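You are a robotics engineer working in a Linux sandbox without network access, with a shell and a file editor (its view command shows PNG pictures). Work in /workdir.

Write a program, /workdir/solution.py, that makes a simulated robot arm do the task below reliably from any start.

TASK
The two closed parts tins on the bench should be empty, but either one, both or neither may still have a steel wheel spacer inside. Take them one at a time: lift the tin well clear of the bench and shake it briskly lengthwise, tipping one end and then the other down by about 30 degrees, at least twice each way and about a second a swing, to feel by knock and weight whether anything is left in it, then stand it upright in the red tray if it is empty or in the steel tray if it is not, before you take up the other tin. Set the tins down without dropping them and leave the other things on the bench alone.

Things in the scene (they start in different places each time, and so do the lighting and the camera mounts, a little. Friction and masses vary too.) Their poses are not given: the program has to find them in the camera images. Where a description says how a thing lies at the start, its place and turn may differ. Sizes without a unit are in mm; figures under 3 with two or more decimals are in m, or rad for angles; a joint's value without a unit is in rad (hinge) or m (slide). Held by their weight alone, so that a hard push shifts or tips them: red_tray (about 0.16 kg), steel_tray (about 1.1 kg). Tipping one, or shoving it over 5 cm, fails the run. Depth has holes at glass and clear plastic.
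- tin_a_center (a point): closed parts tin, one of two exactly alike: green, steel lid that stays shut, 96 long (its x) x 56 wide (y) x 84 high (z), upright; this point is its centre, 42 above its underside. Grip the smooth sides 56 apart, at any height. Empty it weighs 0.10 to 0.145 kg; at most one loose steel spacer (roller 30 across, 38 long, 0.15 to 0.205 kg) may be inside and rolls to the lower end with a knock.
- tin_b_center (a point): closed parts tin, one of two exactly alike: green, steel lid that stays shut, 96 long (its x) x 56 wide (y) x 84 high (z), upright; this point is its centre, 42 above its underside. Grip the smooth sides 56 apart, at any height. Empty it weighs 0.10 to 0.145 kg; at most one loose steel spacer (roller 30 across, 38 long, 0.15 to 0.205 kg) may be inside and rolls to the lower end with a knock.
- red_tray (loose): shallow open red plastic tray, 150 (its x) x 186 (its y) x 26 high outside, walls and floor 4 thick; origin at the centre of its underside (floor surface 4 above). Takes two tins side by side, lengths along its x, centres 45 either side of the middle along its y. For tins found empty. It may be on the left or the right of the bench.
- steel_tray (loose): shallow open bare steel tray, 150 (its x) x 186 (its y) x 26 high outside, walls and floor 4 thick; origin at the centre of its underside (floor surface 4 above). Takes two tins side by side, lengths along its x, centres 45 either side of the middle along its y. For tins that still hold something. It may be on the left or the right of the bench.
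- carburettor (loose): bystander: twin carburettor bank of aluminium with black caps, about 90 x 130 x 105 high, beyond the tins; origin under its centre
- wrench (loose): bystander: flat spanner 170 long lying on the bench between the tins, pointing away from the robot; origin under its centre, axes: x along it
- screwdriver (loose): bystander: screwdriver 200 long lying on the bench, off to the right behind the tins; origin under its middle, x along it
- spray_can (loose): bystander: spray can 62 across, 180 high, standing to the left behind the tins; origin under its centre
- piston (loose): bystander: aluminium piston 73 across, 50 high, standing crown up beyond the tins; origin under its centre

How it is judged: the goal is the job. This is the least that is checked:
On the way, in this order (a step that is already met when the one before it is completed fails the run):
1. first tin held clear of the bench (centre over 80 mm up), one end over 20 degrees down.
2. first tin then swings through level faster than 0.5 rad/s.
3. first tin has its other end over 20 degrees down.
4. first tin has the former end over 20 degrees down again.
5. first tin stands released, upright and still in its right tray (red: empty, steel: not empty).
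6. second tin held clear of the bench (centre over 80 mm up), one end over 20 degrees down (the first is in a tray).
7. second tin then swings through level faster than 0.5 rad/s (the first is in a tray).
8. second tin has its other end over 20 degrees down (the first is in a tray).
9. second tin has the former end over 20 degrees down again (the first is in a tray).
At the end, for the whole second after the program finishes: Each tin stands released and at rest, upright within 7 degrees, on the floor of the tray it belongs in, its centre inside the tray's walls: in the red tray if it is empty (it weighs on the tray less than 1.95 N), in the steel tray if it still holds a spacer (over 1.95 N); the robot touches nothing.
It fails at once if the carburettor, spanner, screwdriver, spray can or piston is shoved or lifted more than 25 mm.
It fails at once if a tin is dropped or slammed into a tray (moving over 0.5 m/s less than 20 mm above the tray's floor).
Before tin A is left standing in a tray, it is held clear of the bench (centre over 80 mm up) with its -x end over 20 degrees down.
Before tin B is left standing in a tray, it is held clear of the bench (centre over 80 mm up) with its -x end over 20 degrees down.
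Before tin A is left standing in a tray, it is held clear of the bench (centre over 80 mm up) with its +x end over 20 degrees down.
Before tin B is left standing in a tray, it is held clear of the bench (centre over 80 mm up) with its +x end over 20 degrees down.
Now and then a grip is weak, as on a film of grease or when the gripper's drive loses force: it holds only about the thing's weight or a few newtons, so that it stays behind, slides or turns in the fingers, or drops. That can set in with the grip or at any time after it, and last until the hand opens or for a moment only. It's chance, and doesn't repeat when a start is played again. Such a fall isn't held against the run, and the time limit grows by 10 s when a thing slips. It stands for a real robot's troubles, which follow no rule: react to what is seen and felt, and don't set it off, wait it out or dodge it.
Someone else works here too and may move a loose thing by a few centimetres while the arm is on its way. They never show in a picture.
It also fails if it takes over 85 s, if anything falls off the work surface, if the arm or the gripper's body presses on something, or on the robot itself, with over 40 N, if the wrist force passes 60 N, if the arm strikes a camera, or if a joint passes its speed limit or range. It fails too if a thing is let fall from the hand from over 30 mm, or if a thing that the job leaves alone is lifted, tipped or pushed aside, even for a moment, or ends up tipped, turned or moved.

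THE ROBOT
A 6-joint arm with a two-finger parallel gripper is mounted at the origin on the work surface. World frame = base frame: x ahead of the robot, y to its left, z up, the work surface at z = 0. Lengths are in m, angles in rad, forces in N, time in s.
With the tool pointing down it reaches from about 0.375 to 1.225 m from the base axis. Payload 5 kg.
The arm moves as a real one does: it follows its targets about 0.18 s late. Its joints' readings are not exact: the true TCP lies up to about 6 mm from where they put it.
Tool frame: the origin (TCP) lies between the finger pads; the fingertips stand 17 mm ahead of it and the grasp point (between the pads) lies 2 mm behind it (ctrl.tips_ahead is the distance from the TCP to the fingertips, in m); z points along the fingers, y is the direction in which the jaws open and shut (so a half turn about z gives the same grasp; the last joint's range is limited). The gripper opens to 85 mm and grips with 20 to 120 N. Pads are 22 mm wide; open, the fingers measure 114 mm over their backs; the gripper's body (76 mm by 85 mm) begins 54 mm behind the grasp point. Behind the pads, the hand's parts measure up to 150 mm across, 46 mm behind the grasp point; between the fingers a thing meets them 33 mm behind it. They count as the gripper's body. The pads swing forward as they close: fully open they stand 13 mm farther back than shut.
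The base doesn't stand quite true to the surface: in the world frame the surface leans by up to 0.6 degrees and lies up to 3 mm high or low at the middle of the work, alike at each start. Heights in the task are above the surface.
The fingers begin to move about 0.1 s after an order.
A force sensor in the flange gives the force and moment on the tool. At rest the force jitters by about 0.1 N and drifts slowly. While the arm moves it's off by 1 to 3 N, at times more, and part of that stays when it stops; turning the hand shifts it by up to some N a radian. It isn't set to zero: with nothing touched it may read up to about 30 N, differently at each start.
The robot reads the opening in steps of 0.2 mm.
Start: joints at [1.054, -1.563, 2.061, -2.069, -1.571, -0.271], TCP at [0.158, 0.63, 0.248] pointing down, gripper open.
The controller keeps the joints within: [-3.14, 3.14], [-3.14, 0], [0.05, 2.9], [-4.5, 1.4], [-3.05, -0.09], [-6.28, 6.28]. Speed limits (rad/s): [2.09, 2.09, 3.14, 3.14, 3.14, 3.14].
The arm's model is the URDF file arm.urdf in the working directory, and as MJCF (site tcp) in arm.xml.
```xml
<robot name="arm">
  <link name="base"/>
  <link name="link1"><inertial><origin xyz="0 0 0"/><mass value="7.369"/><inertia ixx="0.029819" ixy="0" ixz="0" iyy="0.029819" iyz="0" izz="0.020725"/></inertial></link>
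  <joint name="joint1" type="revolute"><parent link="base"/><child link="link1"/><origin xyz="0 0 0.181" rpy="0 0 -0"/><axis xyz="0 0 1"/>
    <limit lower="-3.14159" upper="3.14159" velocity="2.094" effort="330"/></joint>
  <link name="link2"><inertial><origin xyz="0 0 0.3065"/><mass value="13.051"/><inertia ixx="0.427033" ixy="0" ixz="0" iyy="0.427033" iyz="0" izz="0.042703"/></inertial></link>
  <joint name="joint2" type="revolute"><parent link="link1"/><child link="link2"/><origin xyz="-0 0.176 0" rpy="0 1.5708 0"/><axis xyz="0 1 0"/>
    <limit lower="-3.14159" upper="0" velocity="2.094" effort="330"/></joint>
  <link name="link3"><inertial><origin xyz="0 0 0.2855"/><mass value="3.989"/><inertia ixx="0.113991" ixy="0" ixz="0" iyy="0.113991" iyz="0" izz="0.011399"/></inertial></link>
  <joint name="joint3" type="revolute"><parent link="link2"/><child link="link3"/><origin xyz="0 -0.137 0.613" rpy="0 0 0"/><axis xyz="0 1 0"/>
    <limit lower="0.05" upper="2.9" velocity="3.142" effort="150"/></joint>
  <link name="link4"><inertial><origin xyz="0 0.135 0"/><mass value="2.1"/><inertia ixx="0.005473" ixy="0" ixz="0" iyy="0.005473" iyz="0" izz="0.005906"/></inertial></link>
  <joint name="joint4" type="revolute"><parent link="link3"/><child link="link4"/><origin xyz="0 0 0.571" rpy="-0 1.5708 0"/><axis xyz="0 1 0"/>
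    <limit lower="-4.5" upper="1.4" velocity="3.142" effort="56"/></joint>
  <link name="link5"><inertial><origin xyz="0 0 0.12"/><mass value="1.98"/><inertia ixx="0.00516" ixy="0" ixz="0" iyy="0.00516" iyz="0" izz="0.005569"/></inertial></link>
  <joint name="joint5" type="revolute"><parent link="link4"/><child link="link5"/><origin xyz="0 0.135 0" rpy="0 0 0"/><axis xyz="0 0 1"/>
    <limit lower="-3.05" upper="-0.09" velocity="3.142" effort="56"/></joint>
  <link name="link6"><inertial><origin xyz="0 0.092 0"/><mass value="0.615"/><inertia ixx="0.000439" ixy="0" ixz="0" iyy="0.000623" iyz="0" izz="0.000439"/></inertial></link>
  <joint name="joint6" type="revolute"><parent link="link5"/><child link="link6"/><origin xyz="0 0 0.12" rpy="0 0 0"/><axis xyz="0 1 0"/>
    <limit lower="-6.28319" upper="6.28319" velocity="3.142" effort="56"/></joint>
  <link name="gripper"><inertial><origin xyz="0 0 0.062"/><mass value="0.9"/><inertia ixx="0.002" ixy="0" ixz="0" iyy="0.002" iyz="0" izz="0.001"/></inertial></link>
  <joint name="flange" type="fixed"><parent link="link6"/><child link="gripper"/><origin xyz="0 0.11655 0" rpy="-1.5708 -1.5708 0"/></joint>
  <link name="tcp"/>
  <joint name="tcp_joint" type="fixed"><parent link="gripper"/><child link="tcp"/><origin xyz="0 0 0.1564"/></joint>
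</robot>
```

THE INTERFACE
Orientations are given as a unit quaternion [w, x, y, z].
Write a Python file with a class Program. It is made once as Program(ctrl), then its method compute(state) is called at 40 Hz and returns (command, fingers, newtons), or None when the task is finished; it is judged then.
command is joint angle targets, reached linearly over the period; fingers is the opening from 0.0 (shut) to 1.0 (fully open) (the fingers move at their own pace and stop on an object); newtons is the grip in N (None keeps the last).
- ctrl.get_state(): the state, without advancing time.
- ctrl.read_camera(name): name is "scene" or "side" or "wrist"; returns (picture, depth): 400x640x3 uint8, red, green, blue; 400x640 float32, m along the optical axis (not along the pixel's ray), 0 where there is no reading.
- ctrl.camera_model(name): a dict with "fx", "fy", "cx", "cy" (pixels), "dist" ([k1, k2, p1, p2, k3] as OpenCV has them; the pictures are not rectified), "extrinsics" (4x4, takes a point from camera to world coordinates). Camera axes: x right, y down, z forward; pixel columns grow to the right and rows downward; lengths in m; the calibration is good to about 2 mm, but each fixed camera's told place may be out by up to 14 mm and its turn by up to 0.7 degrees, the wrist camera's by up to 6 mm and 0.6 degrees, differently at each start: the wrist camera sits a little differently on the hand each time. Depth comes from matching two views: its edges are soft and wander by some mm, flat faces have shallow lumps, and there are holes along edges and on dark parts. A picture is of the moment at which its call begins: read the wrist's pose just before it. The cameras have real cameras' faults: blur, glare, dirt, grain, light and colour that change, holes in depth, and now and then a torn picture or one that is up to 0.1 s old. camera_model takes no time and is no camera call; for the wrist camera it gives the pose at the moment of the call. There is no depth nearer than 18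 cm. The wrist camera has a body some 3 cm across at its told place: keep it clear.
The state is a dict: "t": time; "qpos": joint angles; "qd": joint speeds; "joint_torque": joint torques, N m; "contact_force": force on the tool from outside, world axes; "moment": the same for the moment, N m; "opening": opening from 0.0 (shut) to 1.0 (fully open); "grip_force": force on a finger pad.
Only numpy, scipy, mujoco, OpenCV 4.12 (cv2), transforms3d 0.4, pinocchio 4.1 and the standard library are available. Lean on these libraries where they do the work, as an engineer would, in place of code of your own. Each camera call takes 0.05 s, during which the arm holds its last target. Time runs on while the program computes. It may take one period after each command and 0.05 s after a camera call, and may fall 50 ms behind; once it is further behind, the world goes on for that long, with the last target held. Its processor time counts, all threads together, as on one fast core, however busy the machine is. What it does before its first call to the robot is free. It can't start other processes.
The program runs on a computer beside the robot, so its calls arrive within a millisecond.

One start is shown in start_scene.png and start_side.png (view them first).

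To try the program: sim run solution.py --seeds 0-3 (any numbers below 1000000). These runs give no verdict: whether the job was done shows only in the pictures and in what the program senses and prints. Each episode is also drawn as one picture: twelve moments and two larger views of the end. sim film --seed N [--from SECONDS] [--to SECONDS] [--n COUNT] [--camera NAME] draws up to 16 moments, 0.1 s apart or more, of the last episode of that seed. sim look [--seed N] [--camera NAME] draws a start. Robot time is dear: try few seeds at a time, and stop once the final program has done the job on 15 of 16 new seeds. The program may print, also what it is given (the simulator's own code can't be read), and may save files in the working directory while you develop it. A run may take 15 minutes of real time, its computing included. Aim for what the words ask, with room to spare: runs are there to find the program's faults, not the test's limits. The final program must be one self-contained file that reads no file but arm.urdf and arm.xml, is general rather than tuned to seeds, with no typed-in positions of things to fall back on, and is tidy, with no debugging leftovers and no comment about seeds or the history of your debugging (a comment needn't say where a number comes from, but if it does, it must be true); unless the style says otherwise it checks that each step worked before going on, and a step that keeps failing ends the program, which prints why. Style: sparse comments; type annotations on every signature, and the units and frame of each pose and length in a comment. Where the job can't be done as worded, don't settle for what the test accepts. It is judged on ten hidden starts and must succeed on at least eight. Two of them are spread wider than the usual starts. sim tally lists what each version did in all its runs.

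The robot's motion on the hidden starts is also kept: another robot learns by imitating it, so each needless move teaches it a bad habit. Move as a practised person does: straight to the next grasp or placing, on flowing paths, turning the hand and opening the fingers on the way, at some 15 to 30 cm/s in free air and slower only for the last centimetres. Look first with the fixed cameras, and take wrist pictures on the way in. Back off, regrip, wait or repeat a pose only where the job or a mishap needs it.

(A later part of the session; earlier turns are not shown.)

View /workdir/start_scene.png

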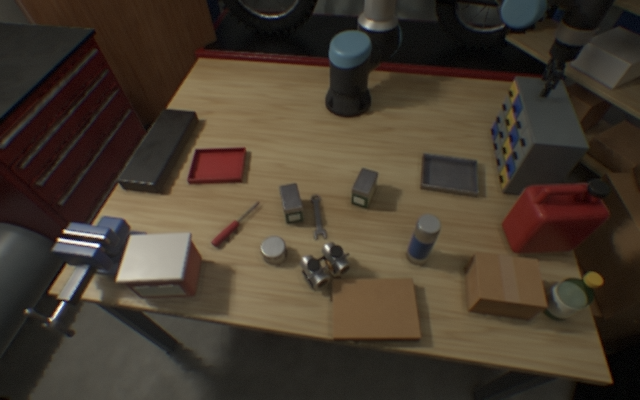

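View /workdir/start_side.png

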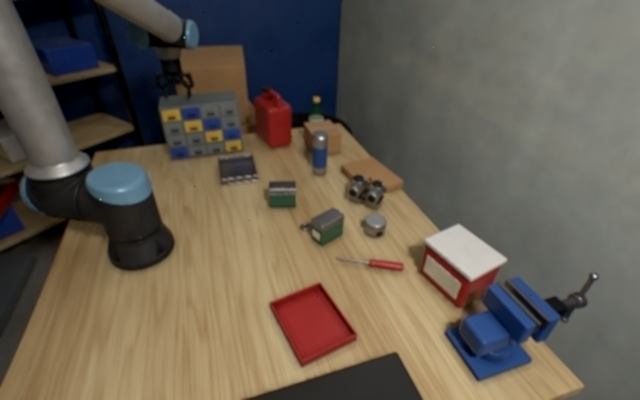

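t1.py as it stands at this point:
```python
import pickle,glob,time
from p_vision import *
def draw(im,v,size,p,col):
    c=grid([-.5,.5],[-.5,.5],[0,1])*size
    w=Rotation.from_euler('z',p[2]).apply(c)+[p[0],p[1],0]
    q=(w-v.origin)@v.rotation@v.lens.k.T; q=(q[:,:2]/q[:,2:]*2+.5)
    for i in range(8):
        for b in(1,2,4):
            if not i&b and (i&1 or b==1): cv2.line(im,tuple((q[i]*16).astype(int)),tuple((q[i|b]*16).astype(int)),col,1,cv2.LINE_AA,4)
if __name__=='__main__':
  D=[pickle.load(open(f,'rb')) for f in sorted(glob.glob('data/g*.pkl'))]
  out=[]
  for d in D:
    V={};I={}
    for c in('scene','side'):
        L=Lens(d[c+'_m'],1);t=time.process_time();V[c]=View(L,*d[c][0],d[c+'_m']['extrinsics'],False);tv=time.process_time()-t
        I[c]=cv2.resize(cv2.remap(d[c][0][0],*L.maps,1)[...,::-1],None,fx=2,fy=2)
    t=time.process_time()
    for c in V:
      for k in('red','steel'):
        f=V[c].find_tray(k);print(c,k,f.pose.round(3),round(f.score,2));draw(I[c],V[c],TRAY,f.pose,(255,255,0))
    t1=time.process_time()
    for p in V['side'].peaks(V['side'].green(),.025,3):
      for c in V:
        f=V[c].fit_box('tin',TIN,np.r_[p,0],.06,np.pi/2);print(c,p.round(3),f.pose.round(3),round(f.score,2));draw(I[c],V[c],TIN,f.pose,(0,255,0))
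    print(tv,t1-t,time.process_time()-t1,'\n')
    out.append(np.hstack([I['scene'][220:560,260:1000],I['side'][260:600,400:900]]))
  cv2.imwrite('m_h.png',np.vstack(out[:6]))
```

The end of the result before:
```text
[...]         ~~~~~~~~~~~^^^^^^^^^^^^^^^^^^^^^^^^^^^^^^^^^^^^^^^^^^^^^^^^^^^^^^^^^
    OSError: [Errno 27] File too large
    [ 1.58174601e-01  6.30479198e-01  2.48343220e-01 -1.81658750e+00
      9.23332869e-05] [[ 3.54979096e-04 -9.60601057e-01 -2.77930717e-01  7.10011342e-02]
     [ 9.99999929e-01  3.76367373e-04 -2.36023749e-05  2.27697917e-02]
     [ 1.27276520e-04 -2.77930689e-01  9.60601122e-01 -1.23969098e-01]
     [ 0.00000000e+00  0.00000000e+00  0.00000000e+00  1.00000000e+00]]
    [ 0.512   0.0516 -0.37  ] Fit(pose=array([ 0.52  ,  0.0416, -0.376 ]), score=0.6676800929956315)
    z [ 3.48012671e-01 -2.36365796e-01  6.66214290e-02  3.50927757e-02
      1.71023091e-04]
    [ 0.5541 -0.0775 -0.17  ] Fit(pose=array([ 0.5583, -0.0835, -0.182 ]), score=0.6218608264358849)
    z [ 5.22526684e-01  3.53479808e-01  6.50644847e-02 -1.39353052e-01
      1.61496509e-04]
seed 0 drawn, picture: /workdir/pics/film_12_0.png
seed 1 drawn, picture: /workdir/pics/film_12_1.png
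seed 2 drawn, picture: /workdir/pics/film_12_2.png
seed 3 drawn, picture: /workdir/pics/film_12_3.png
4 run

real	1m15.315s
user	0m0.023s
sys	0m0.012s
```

```bash
cd /workdir; ls -la data | tail -5; cat > sal.py <<'E'
import pickle,glob
for i,f in enumerate(sorted(glob.glob('data/e*.pkl'))):
    u=pickle._Unpickler(open(f,'rb'))
    try: u.load()
    except Exception as e: pass
    m=u.metastack; log=m[0][0]; pics=[p for p in m[0][1]+m[1] if isinstance(p,tuple)]
    print(len(log),len(pics),pics[-1][1]); pickle.dump((log,pics),open(f'data/s{i}.pkl','wb'))
E
python3 sal.py; rm data/e*; python3 -c "import matplotlib"
```

View /workdir/pics/film_12_0.png

```text
-rw-r--r-- 1 agent agent 16130451 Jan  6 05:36 g1799213786728588539.pkl
-rw-r--r-- 1 agent agent 16130451 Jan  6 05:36 g1799213786733457709.pkl
-rw-r--r-- 1 agent agent 16130451 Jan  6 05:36 g1799213792923063650.pkl
-rw-r--r-- 1 agent agent 16130451 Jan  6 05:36 g1799213792969033307.pkl
-rw-r--r-- 1 agent agent 16130451 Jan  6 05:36 g1799213792993217076.pkl
1322 37 go1
1325 37 go1
1282 37 go1
1322 37 go1
Traceback (most recent call last):
  File "<string>", line 1, in <module>
    import matplotlib
ModuleNotFoundError: No module named 'matplotlib'
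```

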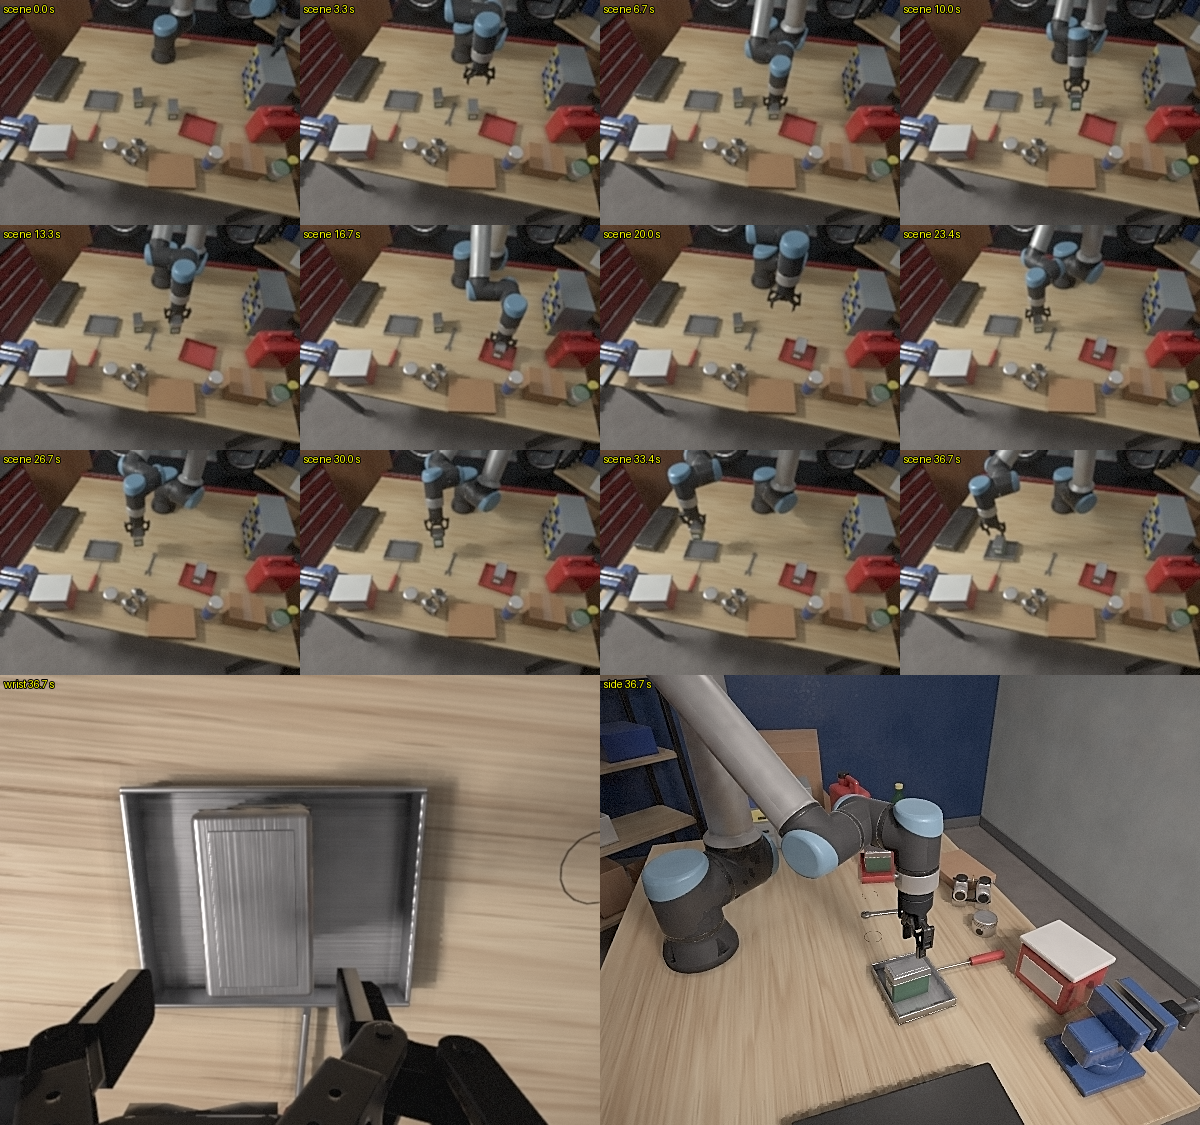

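```bash
cd /workdir; cat > pl.py <<'E'
import pickle,glob,cv2,numpy as np
from scipy.spatial.transform import Rotation as R
def plot(t,ys,lo,hi,name,W=1500,H=150):
    im=np.full((H,W,3),255,'u1')
    for s in range(int(t[0]),int(t[-1])+1): x=int((s-t[0])/(t[-1]-t[0])*W);cv2.line(im,(x,0),(x,H),(230,)*3)
    for k in range(1,6): cv2.line(im,(0,H*k//6),(W,H*k//6),(225,)*3)
    for y,c in zip(ys,[(0,0,220),(0,150,0),(220,0,0),(0,0,0)]):
        cv2.polylines(im,[np.c_[(t-t[0])/(t[-1]-t[0])*W,(hi-y)/(hi-lo)*H].astype('i4')],False,c,1,cv2.LINE_AA)
    cv2.putText(im,f'{name} [{lo},{hi}]',(3,12),0,.45,(0,0,0));im[-1]=0;return im
if __name__=='__main__':
  out=[]
  for i in range(4):
    log,pics=pickle.load(open(f'data/s{i}.pkl','rb'))
    g=lambda k:np.array([l[k] for l in log]);t=g('t');F=g('contact_force');M=g('moment');P=g('pose')
    Y=R.from_euler('z',-P[:,3]);F0=F[g('tag')=='close0'][0];M0=M[g('tag')=='close0'][0]
    out+=[plot(t,Y.apply(F-F0).T,-6,6,'F'),plot(t,Y.apply(M-M0).T,-.6,.6,'M')]
    if i==0: out+=[plot(t,[P[:,4],g('cmd')[:,4],g('opening'),g('grip_force')/100],-1,1,'pitch,open,grip'),plot(t,[P[:,2],g('cmd')[:,2]],0,.3,'z')]
  cv2.imwrite('m_h.png',np.vstack(out))
  log,pics=pickle.load(open(f'data/s1.pkl','rb'));pics=[p for p in pics if p[0]=='wrist'][6:]
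  ims=[cv2.putText(cv2.resize(p[4][...,::-1],(384,240)),p[1],(5,15),0,.5,(0,255,0)) for p in pics][:24]
  cv2.imwrite('m_d.png',np.vstack([np.hstack(ims[i:i+4]) for i in range(0,24,4)]))
E
python3 pl.py
```

View /workdir/m_h.png

View /workdir/m_d.png

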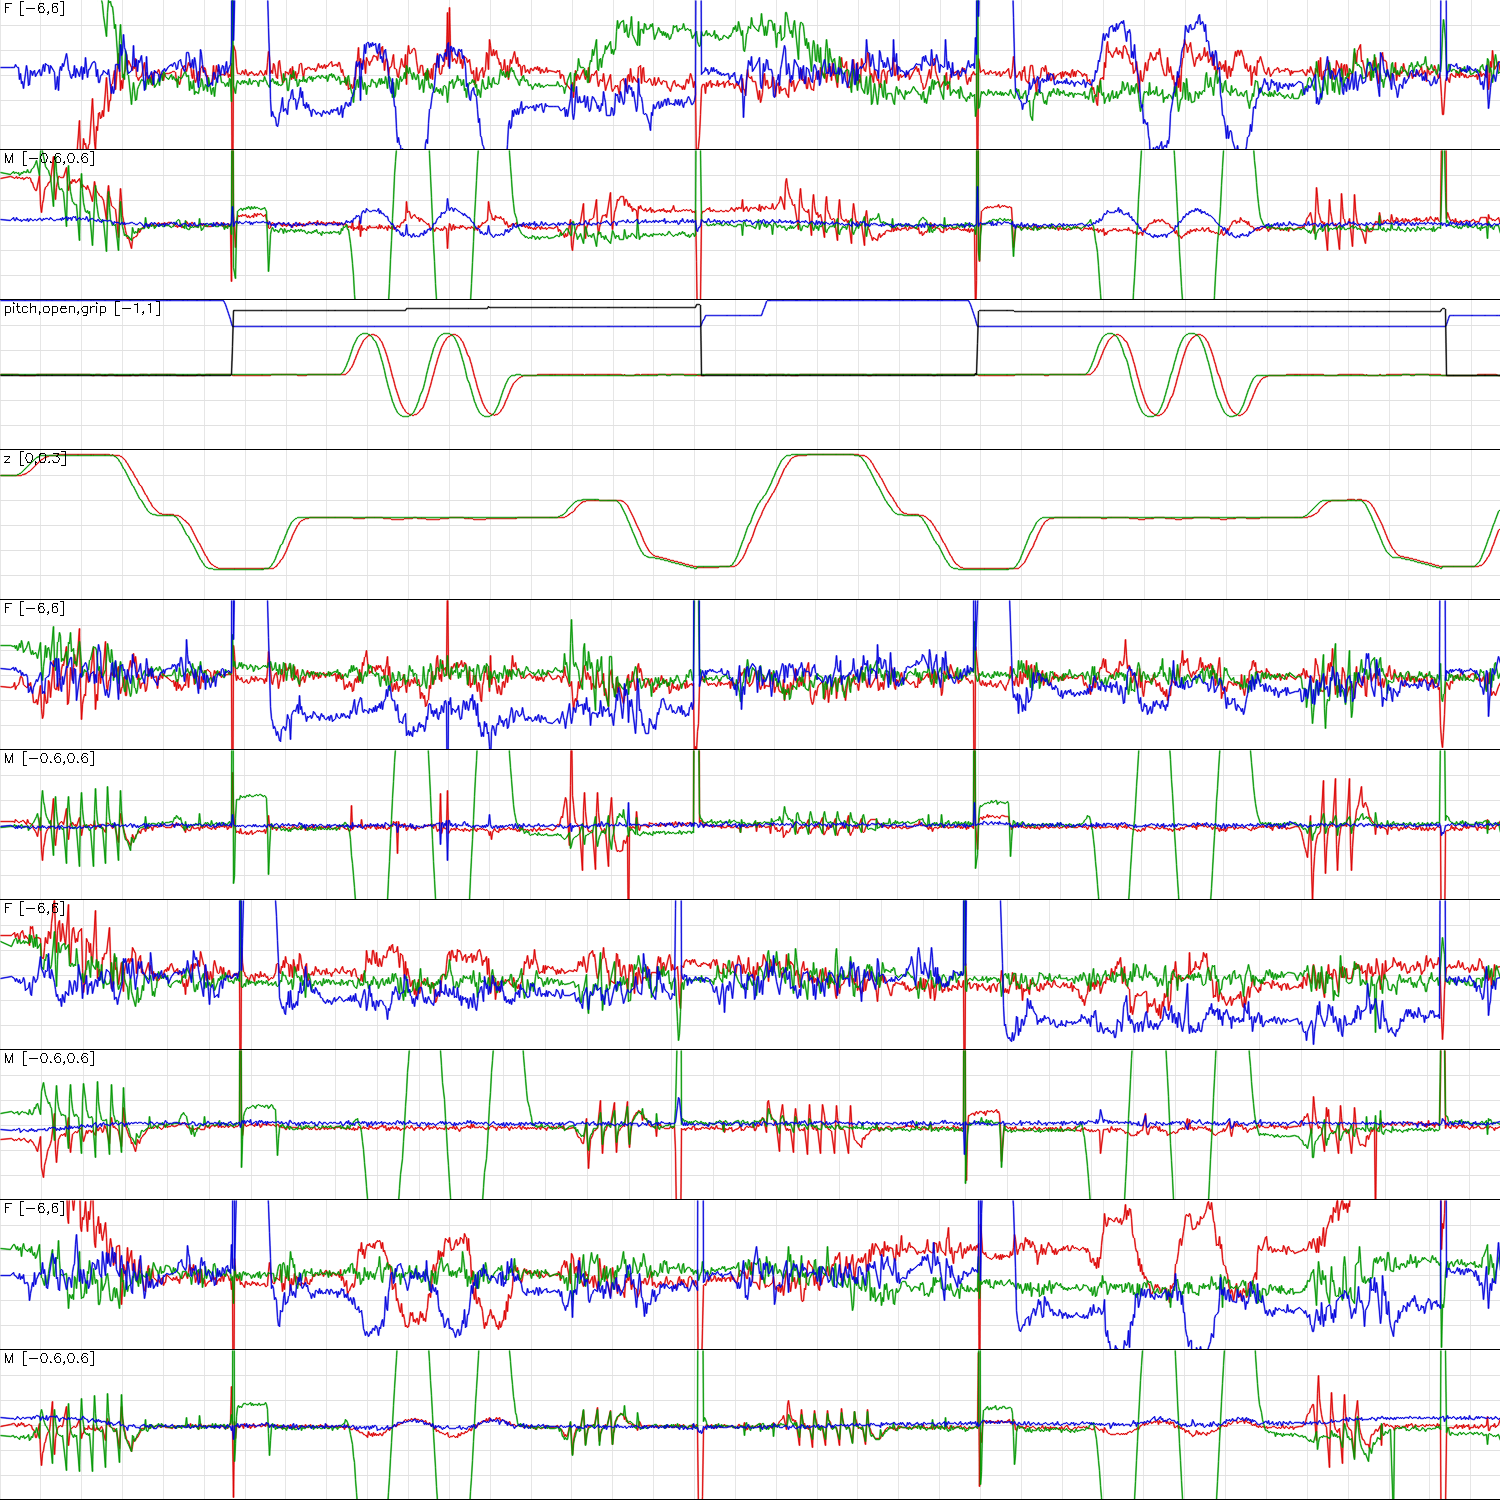

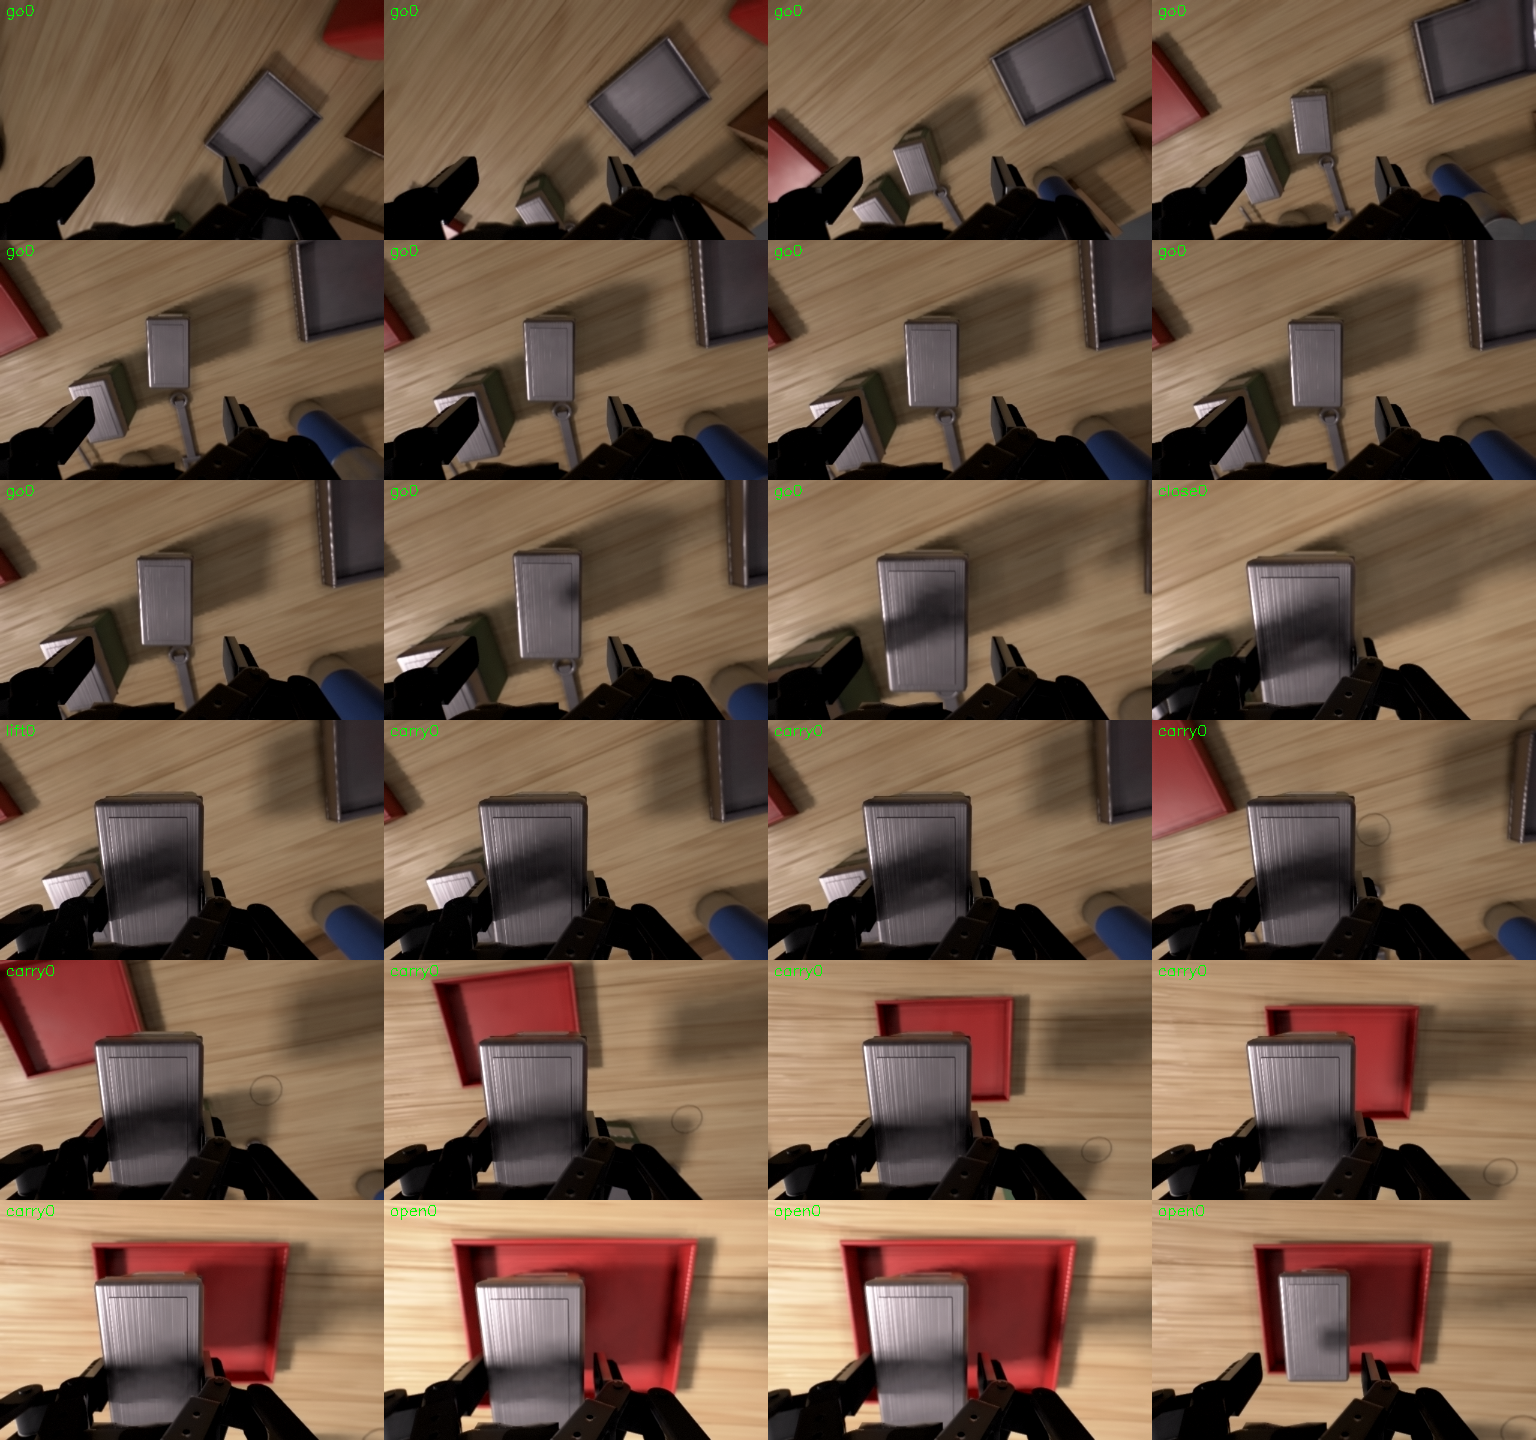

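```bash
cd /workdir; cat > pl2.py <<'E'
from pl import *
out=[]
for i in range(4):
  log,pics=pickle.load(open(f'data/s{i}.pkl','rb'))
  g=lambda k:np.array([l[k] for l in log]);t=g('t');F=g('contact_force');M=g('moment');P=g('pose');tag=g('tag');qd=g('qd')
  Rt=R.from_euler('ZY',P[:,3:]);Fl=Rt.inv().apply(F);Ml=Rt.inv().apply(M)
  for k in(0,1):
    tc=t[tag==f'close{k}'][0];s=tag==f'shake{k}';ts=t[s]
    pre=lambda a:F[(t>tc-a)&(t<tc+.15),2].mean()
    p=P[:,4];w=-(qd[:,1]+qd[:,2]+qd[:,3])*0+np.gradient(p,t);al=np.gradient(w,t)
    A=np.c_[np.ones(len(t)),np.sin(p),1-np.cos(p),al,w**2][s]
    cz=np.linalg.lstsq(A[:,:3],F[s,2],rcond=None)[0]
    to=t[tag==f'open{k}'][0]
    lift=F[(t>ts[0]-.6)&(t<ts[0]),2].mean();hold=F[tag==f'hold{k}',2][10:].mean()
    print(i,k,'pre',np.round([pre(.1),pre(.5),pre(1.5)]-pre(.5),2),'w lift/shake/hold',np.round(pre(.5)-np.array([lift,cz[0],hold]),2),'release',round(F[(t>to+.35)&(t<to+.75),2].mean()-F[(t>to-.7)&(t<to-.15),2].mean(),2),'press',(F[tag==f'close{k}',2]-pre(.5)).round(0)[7:16],(F[tag==f'close{k}',2]-pre(.5))[-1].round(1),'open',g('opening')[s][0].round(3))
    c=np.linalg.lstsq(A,Ml[s,1],rcond=None)[0];r=Ml[s,1]-A@c;print('    ',c.round(3),r.std().round(3))
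    A2=A;rx=Fl[s,0]-A@np.linalg.lstsq(A,Fl[s,0],rcond=None)[0]
    out.append(plot(ts,[r,p[s]*.3,rx*.05],-.3,.3,f'{i} {k}',W=750,H=250))
  d=tag=='down0';print('  down',(F[d,2]-F[d,2][0])[-4:].round(1),(F[tag=='open0',2]-F[d,2][0])[:10].round(1))
cv2.imwrite('m_h.png',np.vstack([np.hstack(out[i:i+2]) for i in range(0,8,2)]))
E
python3 pl2.py
```

View /workdir/m_h.png

```text
0 0 pre [0.27 0.   0.33] w lift/shake/hold [3.15 2.12 2.74] release 2.35 press [ 0.  0.  1.  1.  2. 53.  3.  8.  8.] 8.3 open 0.643
     [ 0.314 -3.028 -0.128  0.02   0.006] 0.125
0 1 pre [0.11 0.   0.25] w lift/shake/hold [1.06 0.75 1.32] release 0.72 press [ 0.  0.  0.  3.  1. 61.  4.  8.  8.] 8.5 open 0.643
     [ 3.570e-01 -2.581e+00 -1.010e-01  2.400e-02  1.000e-03] 0.013
  down [ 1.   1.2  1.7 27.1] [30.5 33.7 27.9 21.1  3.3  3.5  3.5  3.8  3.6  3.7]
1 0 pre [0.33 0.   0.39] w lift/shake/hold [3.22 2.53 3.4 ] release 3.17 press [ 0.  1.  0.  0.  0. 52.  3.  7.  7.] 7.7 open 0.643
     [-0.019 -3.009 -0.153  0.018  0.004] 0.336
1 1 pre [0.01 0.   0.34] w lift/shake/hold [1.56 0.91 1.46] release 1.08 press [ 0.  0.  0.  0.  0. 57.  2.  6.  7.] 7.6 open 0.643
     [ 0.011 -2.372  0.046  0.024 -0.003] 0.013
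  down [ 1.7  1.1  1.7 34.6] [46.9 55.8 48.5 39.7  3.   3.5  3.9  4.2  4.   3.7]
2 0 pre [0.58 0.   0.6 ] w lift/shake/hold [1.29 0.54 0.77] release 0.43 press [ 1.  1.  1.  1.  1. 52.  1.  4.  7.] 7.2 open 0.643
     [-0.02  -2.333  0.096  0.025 -0.004] 0.016
2 1 pre [0.15 0.   0.33] w lift/shake/hold [3.65 3.06 3.45] release 2.78 press [ 0.  0.  0.  0.  0. 59.  1.  7.  8.] 7.4 open 0.643
     [-0.021 -2.802 -0.071  0.023  0.007] 0.116
  down [0.4 0.3 0.3 7.2] [17.6 23.9 24.9 22.4  2.1  1.6  1.5  1.9  1.8  1.9]
3 0 pre [0.05 0.   0.1 ] w lift/shake/hold [1.57 1.12 1.52] release 0.95 press [ 0.  0. -0.  2.  0. 54.  0.  4.  7.] 6.9 open 0.643
     [-0.031 -2.53   0.134  0.024 -0.003] 0.016
3 1 pre [0.07 0.   0.39] w lift/shake/hold [3.25 2.15 2.84] release 2.71 press [ 0.  0.  0.  0.  2. 55. -0.  5.  7.] 6.8 open 0.643
     [-3.800e-02 -2.886e+00 -2.000e-03  2.400e-02  2.000e-03] 0.119
  down [ 0.8  0.8  0.5 34.1] [38.5 46.2 38.1 28.6  1.2  1.2  1.6  1.9  2.   1.3]
```

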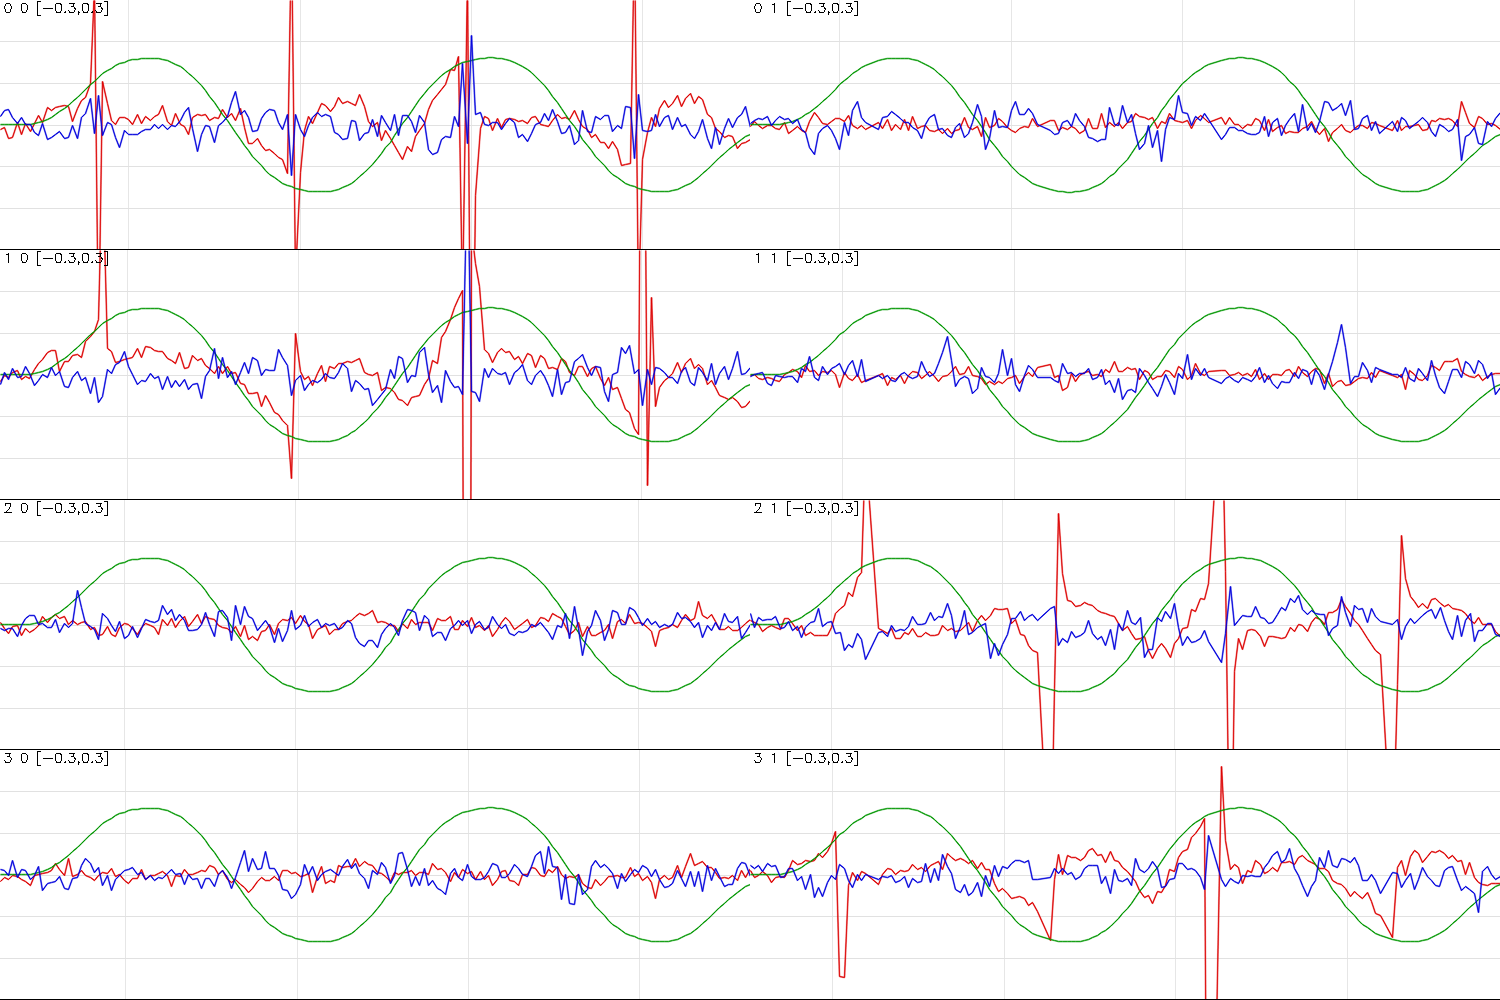

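```bash
cd /workdir; cat > t2.py <<'E'
from t1 import *
out=[]
for i in range(4):
  log,pics=pickle.load(open(f'data/s{i}.pkl','rb'));pics=[p for p in pics if p[0]=='wrist']
  L=Lens(pics[0][3],.5)
  g=[l for l in log if l['tag']=='close0'][0]['pose'][[0,1,3]];tr=[l for l in log if l['tag']=='down0'][0]['pose'][[0,1,3]]
  for j,(n,tag,st,m,r,d) in enumerate(pics):
    if j<7 or tag=='go1':continue
    t=time.process_time();v=View(L,r,d,m['extrinsics'],True)
    if not v.valid: print('invalid');continue
    kind,size,gs=('tin',TIN,g) if tag=='go0' else('red',TRAY,tr)
    f=v.fit_box(kind,size,gs,.05,.3)
    print(i,j,tag,round(st['t'],2),(m['extrinsics'][:3,3]).round(3),((f.pose-gs)*1000).round(1),round(f.score,2),round(v.bench_z*1e3,1),round(time.process_time()-t,3))
    if j in(11,17,24,26) and i<3 or j in(11,18,27):
      im=cv2.remap(r,*Lens(m,1).maps,1)[...,::-1].copy();draw(im,v,size,f.pose,(0,255,0))
      h=cv2.applyColorMap((np.clip((np.nan_to_num(v.height,nan=-1)+.01)/.11,0,1)*255).astype('u1'),cv2.COLORMAP_TURBO);h[v.hidden]//=2
      if i<2: out.append(np.hstack([cv2.resize(im,(400,250)),cv2.resize(h,(400,250))]))
cv2.imwrite('m_h.png',np.vstack([np.hstack([a,b]) for a,b in zip(out[:6],out[6:])]))
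E
python3 t2.py
```

View /workdir/m_h.png

```text
0 7 go0 2.52 [0.346 0.341 0.414] [ 24.6 -47.6  72. ] 0.25 -8.8 0.013
0 8 go0 2.83 [0.382 0.257 0.414] [-9.1 -1.9  6. ] 0.37 -8.4 0.011
0 9 go0 3.15 [0.424 0.168 0.393] [ 1.5 -4.9 74. ] 0.58 -7.9 0.01
0 10 go0 3.45 [0.437 0.14  0.35 ] [-10.2  -2.1   0. ] 0.69 -7.5 0.01
0 11 go0 3.77 [0.438 0.139 0.306] [1.  0.6 0. ] 0.52 -7.1 0.01
0 12 go0 4.05 [0.438 0.139 0.295] [ 0.9  0.6 12. ] 0.52 -7.0 0.011
0 13 go0 4.12 [0.438 0.139 0.294] [ 0.2  1.2 24. ] 0.52 -7.0 0.01
0 14 go0 4.45 [0.44  0.14  0.289] [0.4 0.6 0. ] 0.51 -7.0 0.01
0 15 go0 4.78 [0.444 0.143 0.251] [ 22.6 -49.1 476. ] 0.01 -6.7 0.01
0 16 go0 5.1 [0.444 0.144 0.204] [ -50.6  -48.1 -208. ] 0.04 -6.4 0.01
0 17 close0 6.38 [0.444 0.144 0.186] [ -5.  -16.4   2.1] 0.07 -6.6 0.01
0 18 lift0 8.15 [0.444 0.144 0.289] [ 0.   6.6 12.4] 0.51 -6.8 0.011
0 19 carry0 13.55 [0.444 0.144 0.289] [ 0.6  6.  15.5] 0.51 -6.8 0.011
0 20 carry0 13.88 [0.446 0.148 0.292] [ 0.9  6.  10.3] 0.5 -6.8 0.01
0 21 carry0 14.2 [0.46  0.181 0.316] [0.  5.4 9.3] 0.46 -7.1 0.01
0 22 carry0 14.53 [0.48  0.225 0.324] [0.  6.  9.3] 0.45 -7.2 0.01
0 23 carry0 14.85 [0.5   0.268 0.324] [0.9 6.  6.2] 0.56 -7.4 0.01
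0 24 carry0 15.18 [0.519 0.308 0.323] [1.5 6.  9.3] 0.56 -7.6 0.01
0 25 carry0 15.5 [0.525 0.319 0.289] [1.5 5.4 9.3] 0.56 -7.4 0.011
0 26 carry0 15.82 [0.525 0.319 0.231] [1.5 5.1 9.3] 0.53 -6.8 0.01
0 27 open0 17.75 [0.524 0.319 0.19 ] [55.9 -5.4 39.2] 0.05 -6.1 0.011
0 28 open0 18.07 [0.524 0.319 0.197] [ 6.3  3.6 34.1] 0.09 -6.3 0.011
0 29 open0 18.4 [0.525 0.319 0.252] [ 1.5  6.  15.5] 0.69 -7.0 0.01
1 7 go0 2.51 [0.366 0.312 0.414] [-12.4  -6.2 156. ] 0.0 -8.4 0.011
1 8 go0 2.83 [0.405 0.218 0.414] [-10.5   5.4 -24. ] 0.29 -7.7 0.011
1 9 go0 3.13 [0.44  0.134 0.396] [-10.9   4.2  12. ] 0.43 -7.0 0.01
1 10 go0 3.46 [0.454 0.1   0.35 ] [ -9.4   3.4 -20. ] 0.74 -6.6 0.01
1 11 go0 3.76 [0.454 0.099 0.309] [ -0.3   0.  -18. ] 0.61 -6.4 0.01
1 12 go0 4.06 [0.454 0.099 0.295] [  0.   0. -12.] 0.61 -6.2 0.011
1 13 go0 4.13 [0.454 0.099 0.294] [0. 0. 0.] 0.67 -6.6 0.01
1 14 go0 4.46 [0.457 0.095 0.289] [-3.2  1.2 -8. ] 0.65 -6.4 0.01
1 15 go0 4.78 [0.462 0.089 0.251] [-5.00e-01 -4.62e+01 -5.84e+02] 0.05 -6.3 0.01
1 16 go0 5.08 [0.463 0.089 0.207] [-11.   21.8   0. ] 0.0 -5.8 0.01
1 17 close0 6.38 [0.463 0.089 0.186] [ -62.2  -62.2 -435.6] 0.0 -5.6 0.01
1 18 lift0 8.16 [0.462 0.089 0.289] [  -5.6    1.1 -107.4] 0.08 -6.2 0.011
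1 19 carry0 13.56 [0.462 0.089 0.289] [ 13.9 -10.9 163.1] 0.11 -6.3 0.01
1 20 carry0 13.88 [0.458 0.082 0.292] [  -4.     0.  -103.2] 0.11 -6.3 0.01
1 21 carry0 14.21 [0.422 0.024 0.317] [ 0.7  0.6 -5.2] 0.18 -6.2 0.01
1 22 carry0 14.53 [ 0.376 -0.052  0.324] [ 6.4 24.9 10.3] 0.18 -5.6 0.01
1 23 carry0 14.86 [ 0.329 -0.128  0.324] [-10.   23.    2.1] 0.42 -5.9 0.01
1 24 carry0 15.18 [ 0.288 -0.197  0.323] [-11.5  22.5   6.2] 0.62 -6.3 0.01
1 25 carry0 15.51 [ 0.277 -0.216  0.289] [-12.5  21.9   0. ] 0.59 -6.1 0.01
1 26 carry0 15.83 [ 0.277 -0.216  0.231] [-11.5  21.9   0. ] 0.53 -5.2 0.01
1 27 open0 17.73 [ 0.276 -0.216  0.191] [ -2.2  24.9 -98.1] 0.02 -3.4 0.011
1 28 open0 18.06 [ 0.276 -0.216  0.197] [31.3 23.6 16.5] 0.06 -4.3 0.011
1 29 open0 18.38 [ 0.277 -0.217  0.252] [-11.9  22.4   0. ] 0.56 -5.6 0.01
2 7 go0 2.52 [0.383 0.338 0.414] [ 18.1 -52.5 -12. ] 0.18 -10.4 0.01
2 8 go0 2.83 [0.425 0.254 0.414] [-19.   0. -36.] 0.32 -9.8 0.01
2 9 go0 3.15 [0.472 0.163 0.396] [-17.2   0.2  -8. ] 0.49 -9.0 0.01
2 10 go0 3.45 [0.489 0.13  0.354] [-17.    0.6 -12. ] 0.67 -8.7 0.009
2 11 go0 3.77 [0.49  0.128 0.308] [ -2.4  -0.6 -12. ] 0.53 -8.4 0.01
2 12 go0 4.08 [0.49  0.128 0.295] [-17.1   0.6   0. ] 0.51 -8.2 0.011
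2 13 go0 4.15 [0.49  0.128 0.294] [-17.1   0.6   0. ] 0.52 -8.3 0.01
2 14 go0 4.47 [0.498 0.126 0.289] [-14.2   0.6  -8. ] 0.57 -8.3 0.01
2 15 go0 4.78 [0.511 0.124 0.255] [-9.8  0.6  6. ] 0.58 -8.3 0.01
2 16 go0 5.1 [0.512 0.124 0.207] [-55.5 -23.   20. ] 0.03 -8.1 0.01
2 17 close0 6.4 [0.512 0.124 0.186] [ -62.2  -62.2 -435.6] 0.0 -8.2 0.01
2 18 lift0 8.18 [0.512 0.124 0.289] [ 9.1 -6.   0. ] 0.34 -8.4 0.01
2 19 carry0 13.57 [0.512 0.124 0.289] [ 9.1 -6.   0. ] 0.34 -8.4 0.01
2 20 carry0 13.9 [0.509 0.13  0.293] [ 9.4 -6.   0. ] 0.34 -8.4 0.01
2 21 carry0 14.22 [0.485 0.176 0.316] [10.6 -6.9  0. ] 0.52 -8.4 0.01
2 22 carry0 14.55 [0.453 0.237 0.324] [ 9.1 -6.  -6.2] 0.59 -8.4 0.01
2 23 carry0 14.88 [0.422 0.297 0.324] [ 8.1 -3.4  9.3] 0.72 -9.3 0.01
2 24 carry0 15.2 [0.393 0.352 0.323] [ 24.  -13.4  -6.2] 0.34 -10.1 0.009
2 25 carry0 15.53 [0.385 0.367 0.289] [ 26.2 -14.6  -9.3] 0.28 -10.0 0.011
2 26 carry0 15.85 [0.385 0.367 0.231] [ 27.4 -15.5   3.1] 0.23 -9.6 0.01
2 27 open0 16.8 [0.384 0.367 0.211] [ 26.1 -15.5   6.2] 0.22 -9.3 0.011
2 28 open0 17.12 [0.384 0.367 0.217] [ 27.  -15.5  -6.2] 0.24 -9.3 0.011
2 29 open0 17.45 [0.385 0.367 0.263] [ 26.4 -14.6 -15.5] 0.43 -9.7 0.01
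3 7 go0 2.52 [0.402 0.344 0.414] [  4.9 -18.3 432. ] 0.15 -9.1 0.011
3 8 go0 2.84 [0.451 0.254 0.414] [  2.1   3.6 -12. ] 0.39 -8.2 0.01
3 9 go0 3.14 [0.498 0.172 0.396] [0.  2.1 6. ] 0.76 -7.8 0.01
3 10 go0 3.47 [0.517 0.139 0.35 ] [0. 0. 0.] 0.96 -7.6 0.01
3 11 go0 3.77 [0.518 0.137 0.309] [ -0.6   0.  -12. ] 0.74 -7.1 0.01
3 12 go0 4.07 [0.518 0.137 0.295] [  0.   0. -30.] 0.69 -7.0 0.01
3 13 go0 4.14 [0.518 0.137 0.294] [0.9 0.6 4. ] 0.68 -7.0 0.01
3 14 go0 4.47 [0.518 0.137 0.289] [0.6 0.6 4. ] 0.68 -6.9 0.01
3 15 go0 4.79 [0.518 0.138 0.251] [ -44.  -30. -178.] 0.07 -6.8 0.01
3 16 go0 5.09 [0.518 0.138 0.207] [-51.6 -23.6 -96. ] 0.03 -6.5 0.01
3 17 close0 6.39 [0.518 0.138 0.186] [ -62.2  -62.2 -435.6] 0.0 -6.8 0.01
3 18 lift0 8.17 [0.518 0.138 0.289] [ 0.9 -3.4  9.3] 0.41 -6.9 0.01
3 19 carry0 13.57 [0.518 0.138 0.289] [ 0.9 -3.4  9.3] 0.41 -6.9 0.011
3 20 carry0 13.89 [0.514 0.141 0.293] [ 2.1 -3.4  9.3] 0.41 -6.9 0.01
3 21 carry0 14.22 [0.483 0.166 0.316] [  3.4  -3.1 -16.5] 0.56 -6.9 0.01
3 22 carry0 14.54 [0.442 0.199 0.324] [ 2.5 -2.1 10.3] 0.56 -7.0 0.01
3 23 carry0 14.87 [0.401 0.233 0.324] [-0.6 -1.5 -2.1] 0.75 -7.6 0.01
3 24 carry0 15.19 [0.364 0.263 0.323] [-1.5  0.   0. ] 0.62 -8.2 0.01
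3 25 carry0 15.52 [0.354 0.271 0.289] [-1.5  0.   6.2] 0.59 -8.1 0.01
3 26 carry0 15.84 [0.354 0.271 0.231] [-1.9 -0.9  6.2] 0.56 -7.4 0.01
3 27 open0 17.79 [0.354 0.271 0.19 ] [49.8  1.8 13.4] 0.06 -6.3 0.01
3 28 open0 18.12 [0.353 0.271 0.196] [21.3  0.  59.9] 0.11 -6.7 0.011
3 29 open0 18.44 [0.354 0.271 0.251] [-2.1 -0.6 16.5] 0.72 -7.6 0.01
```

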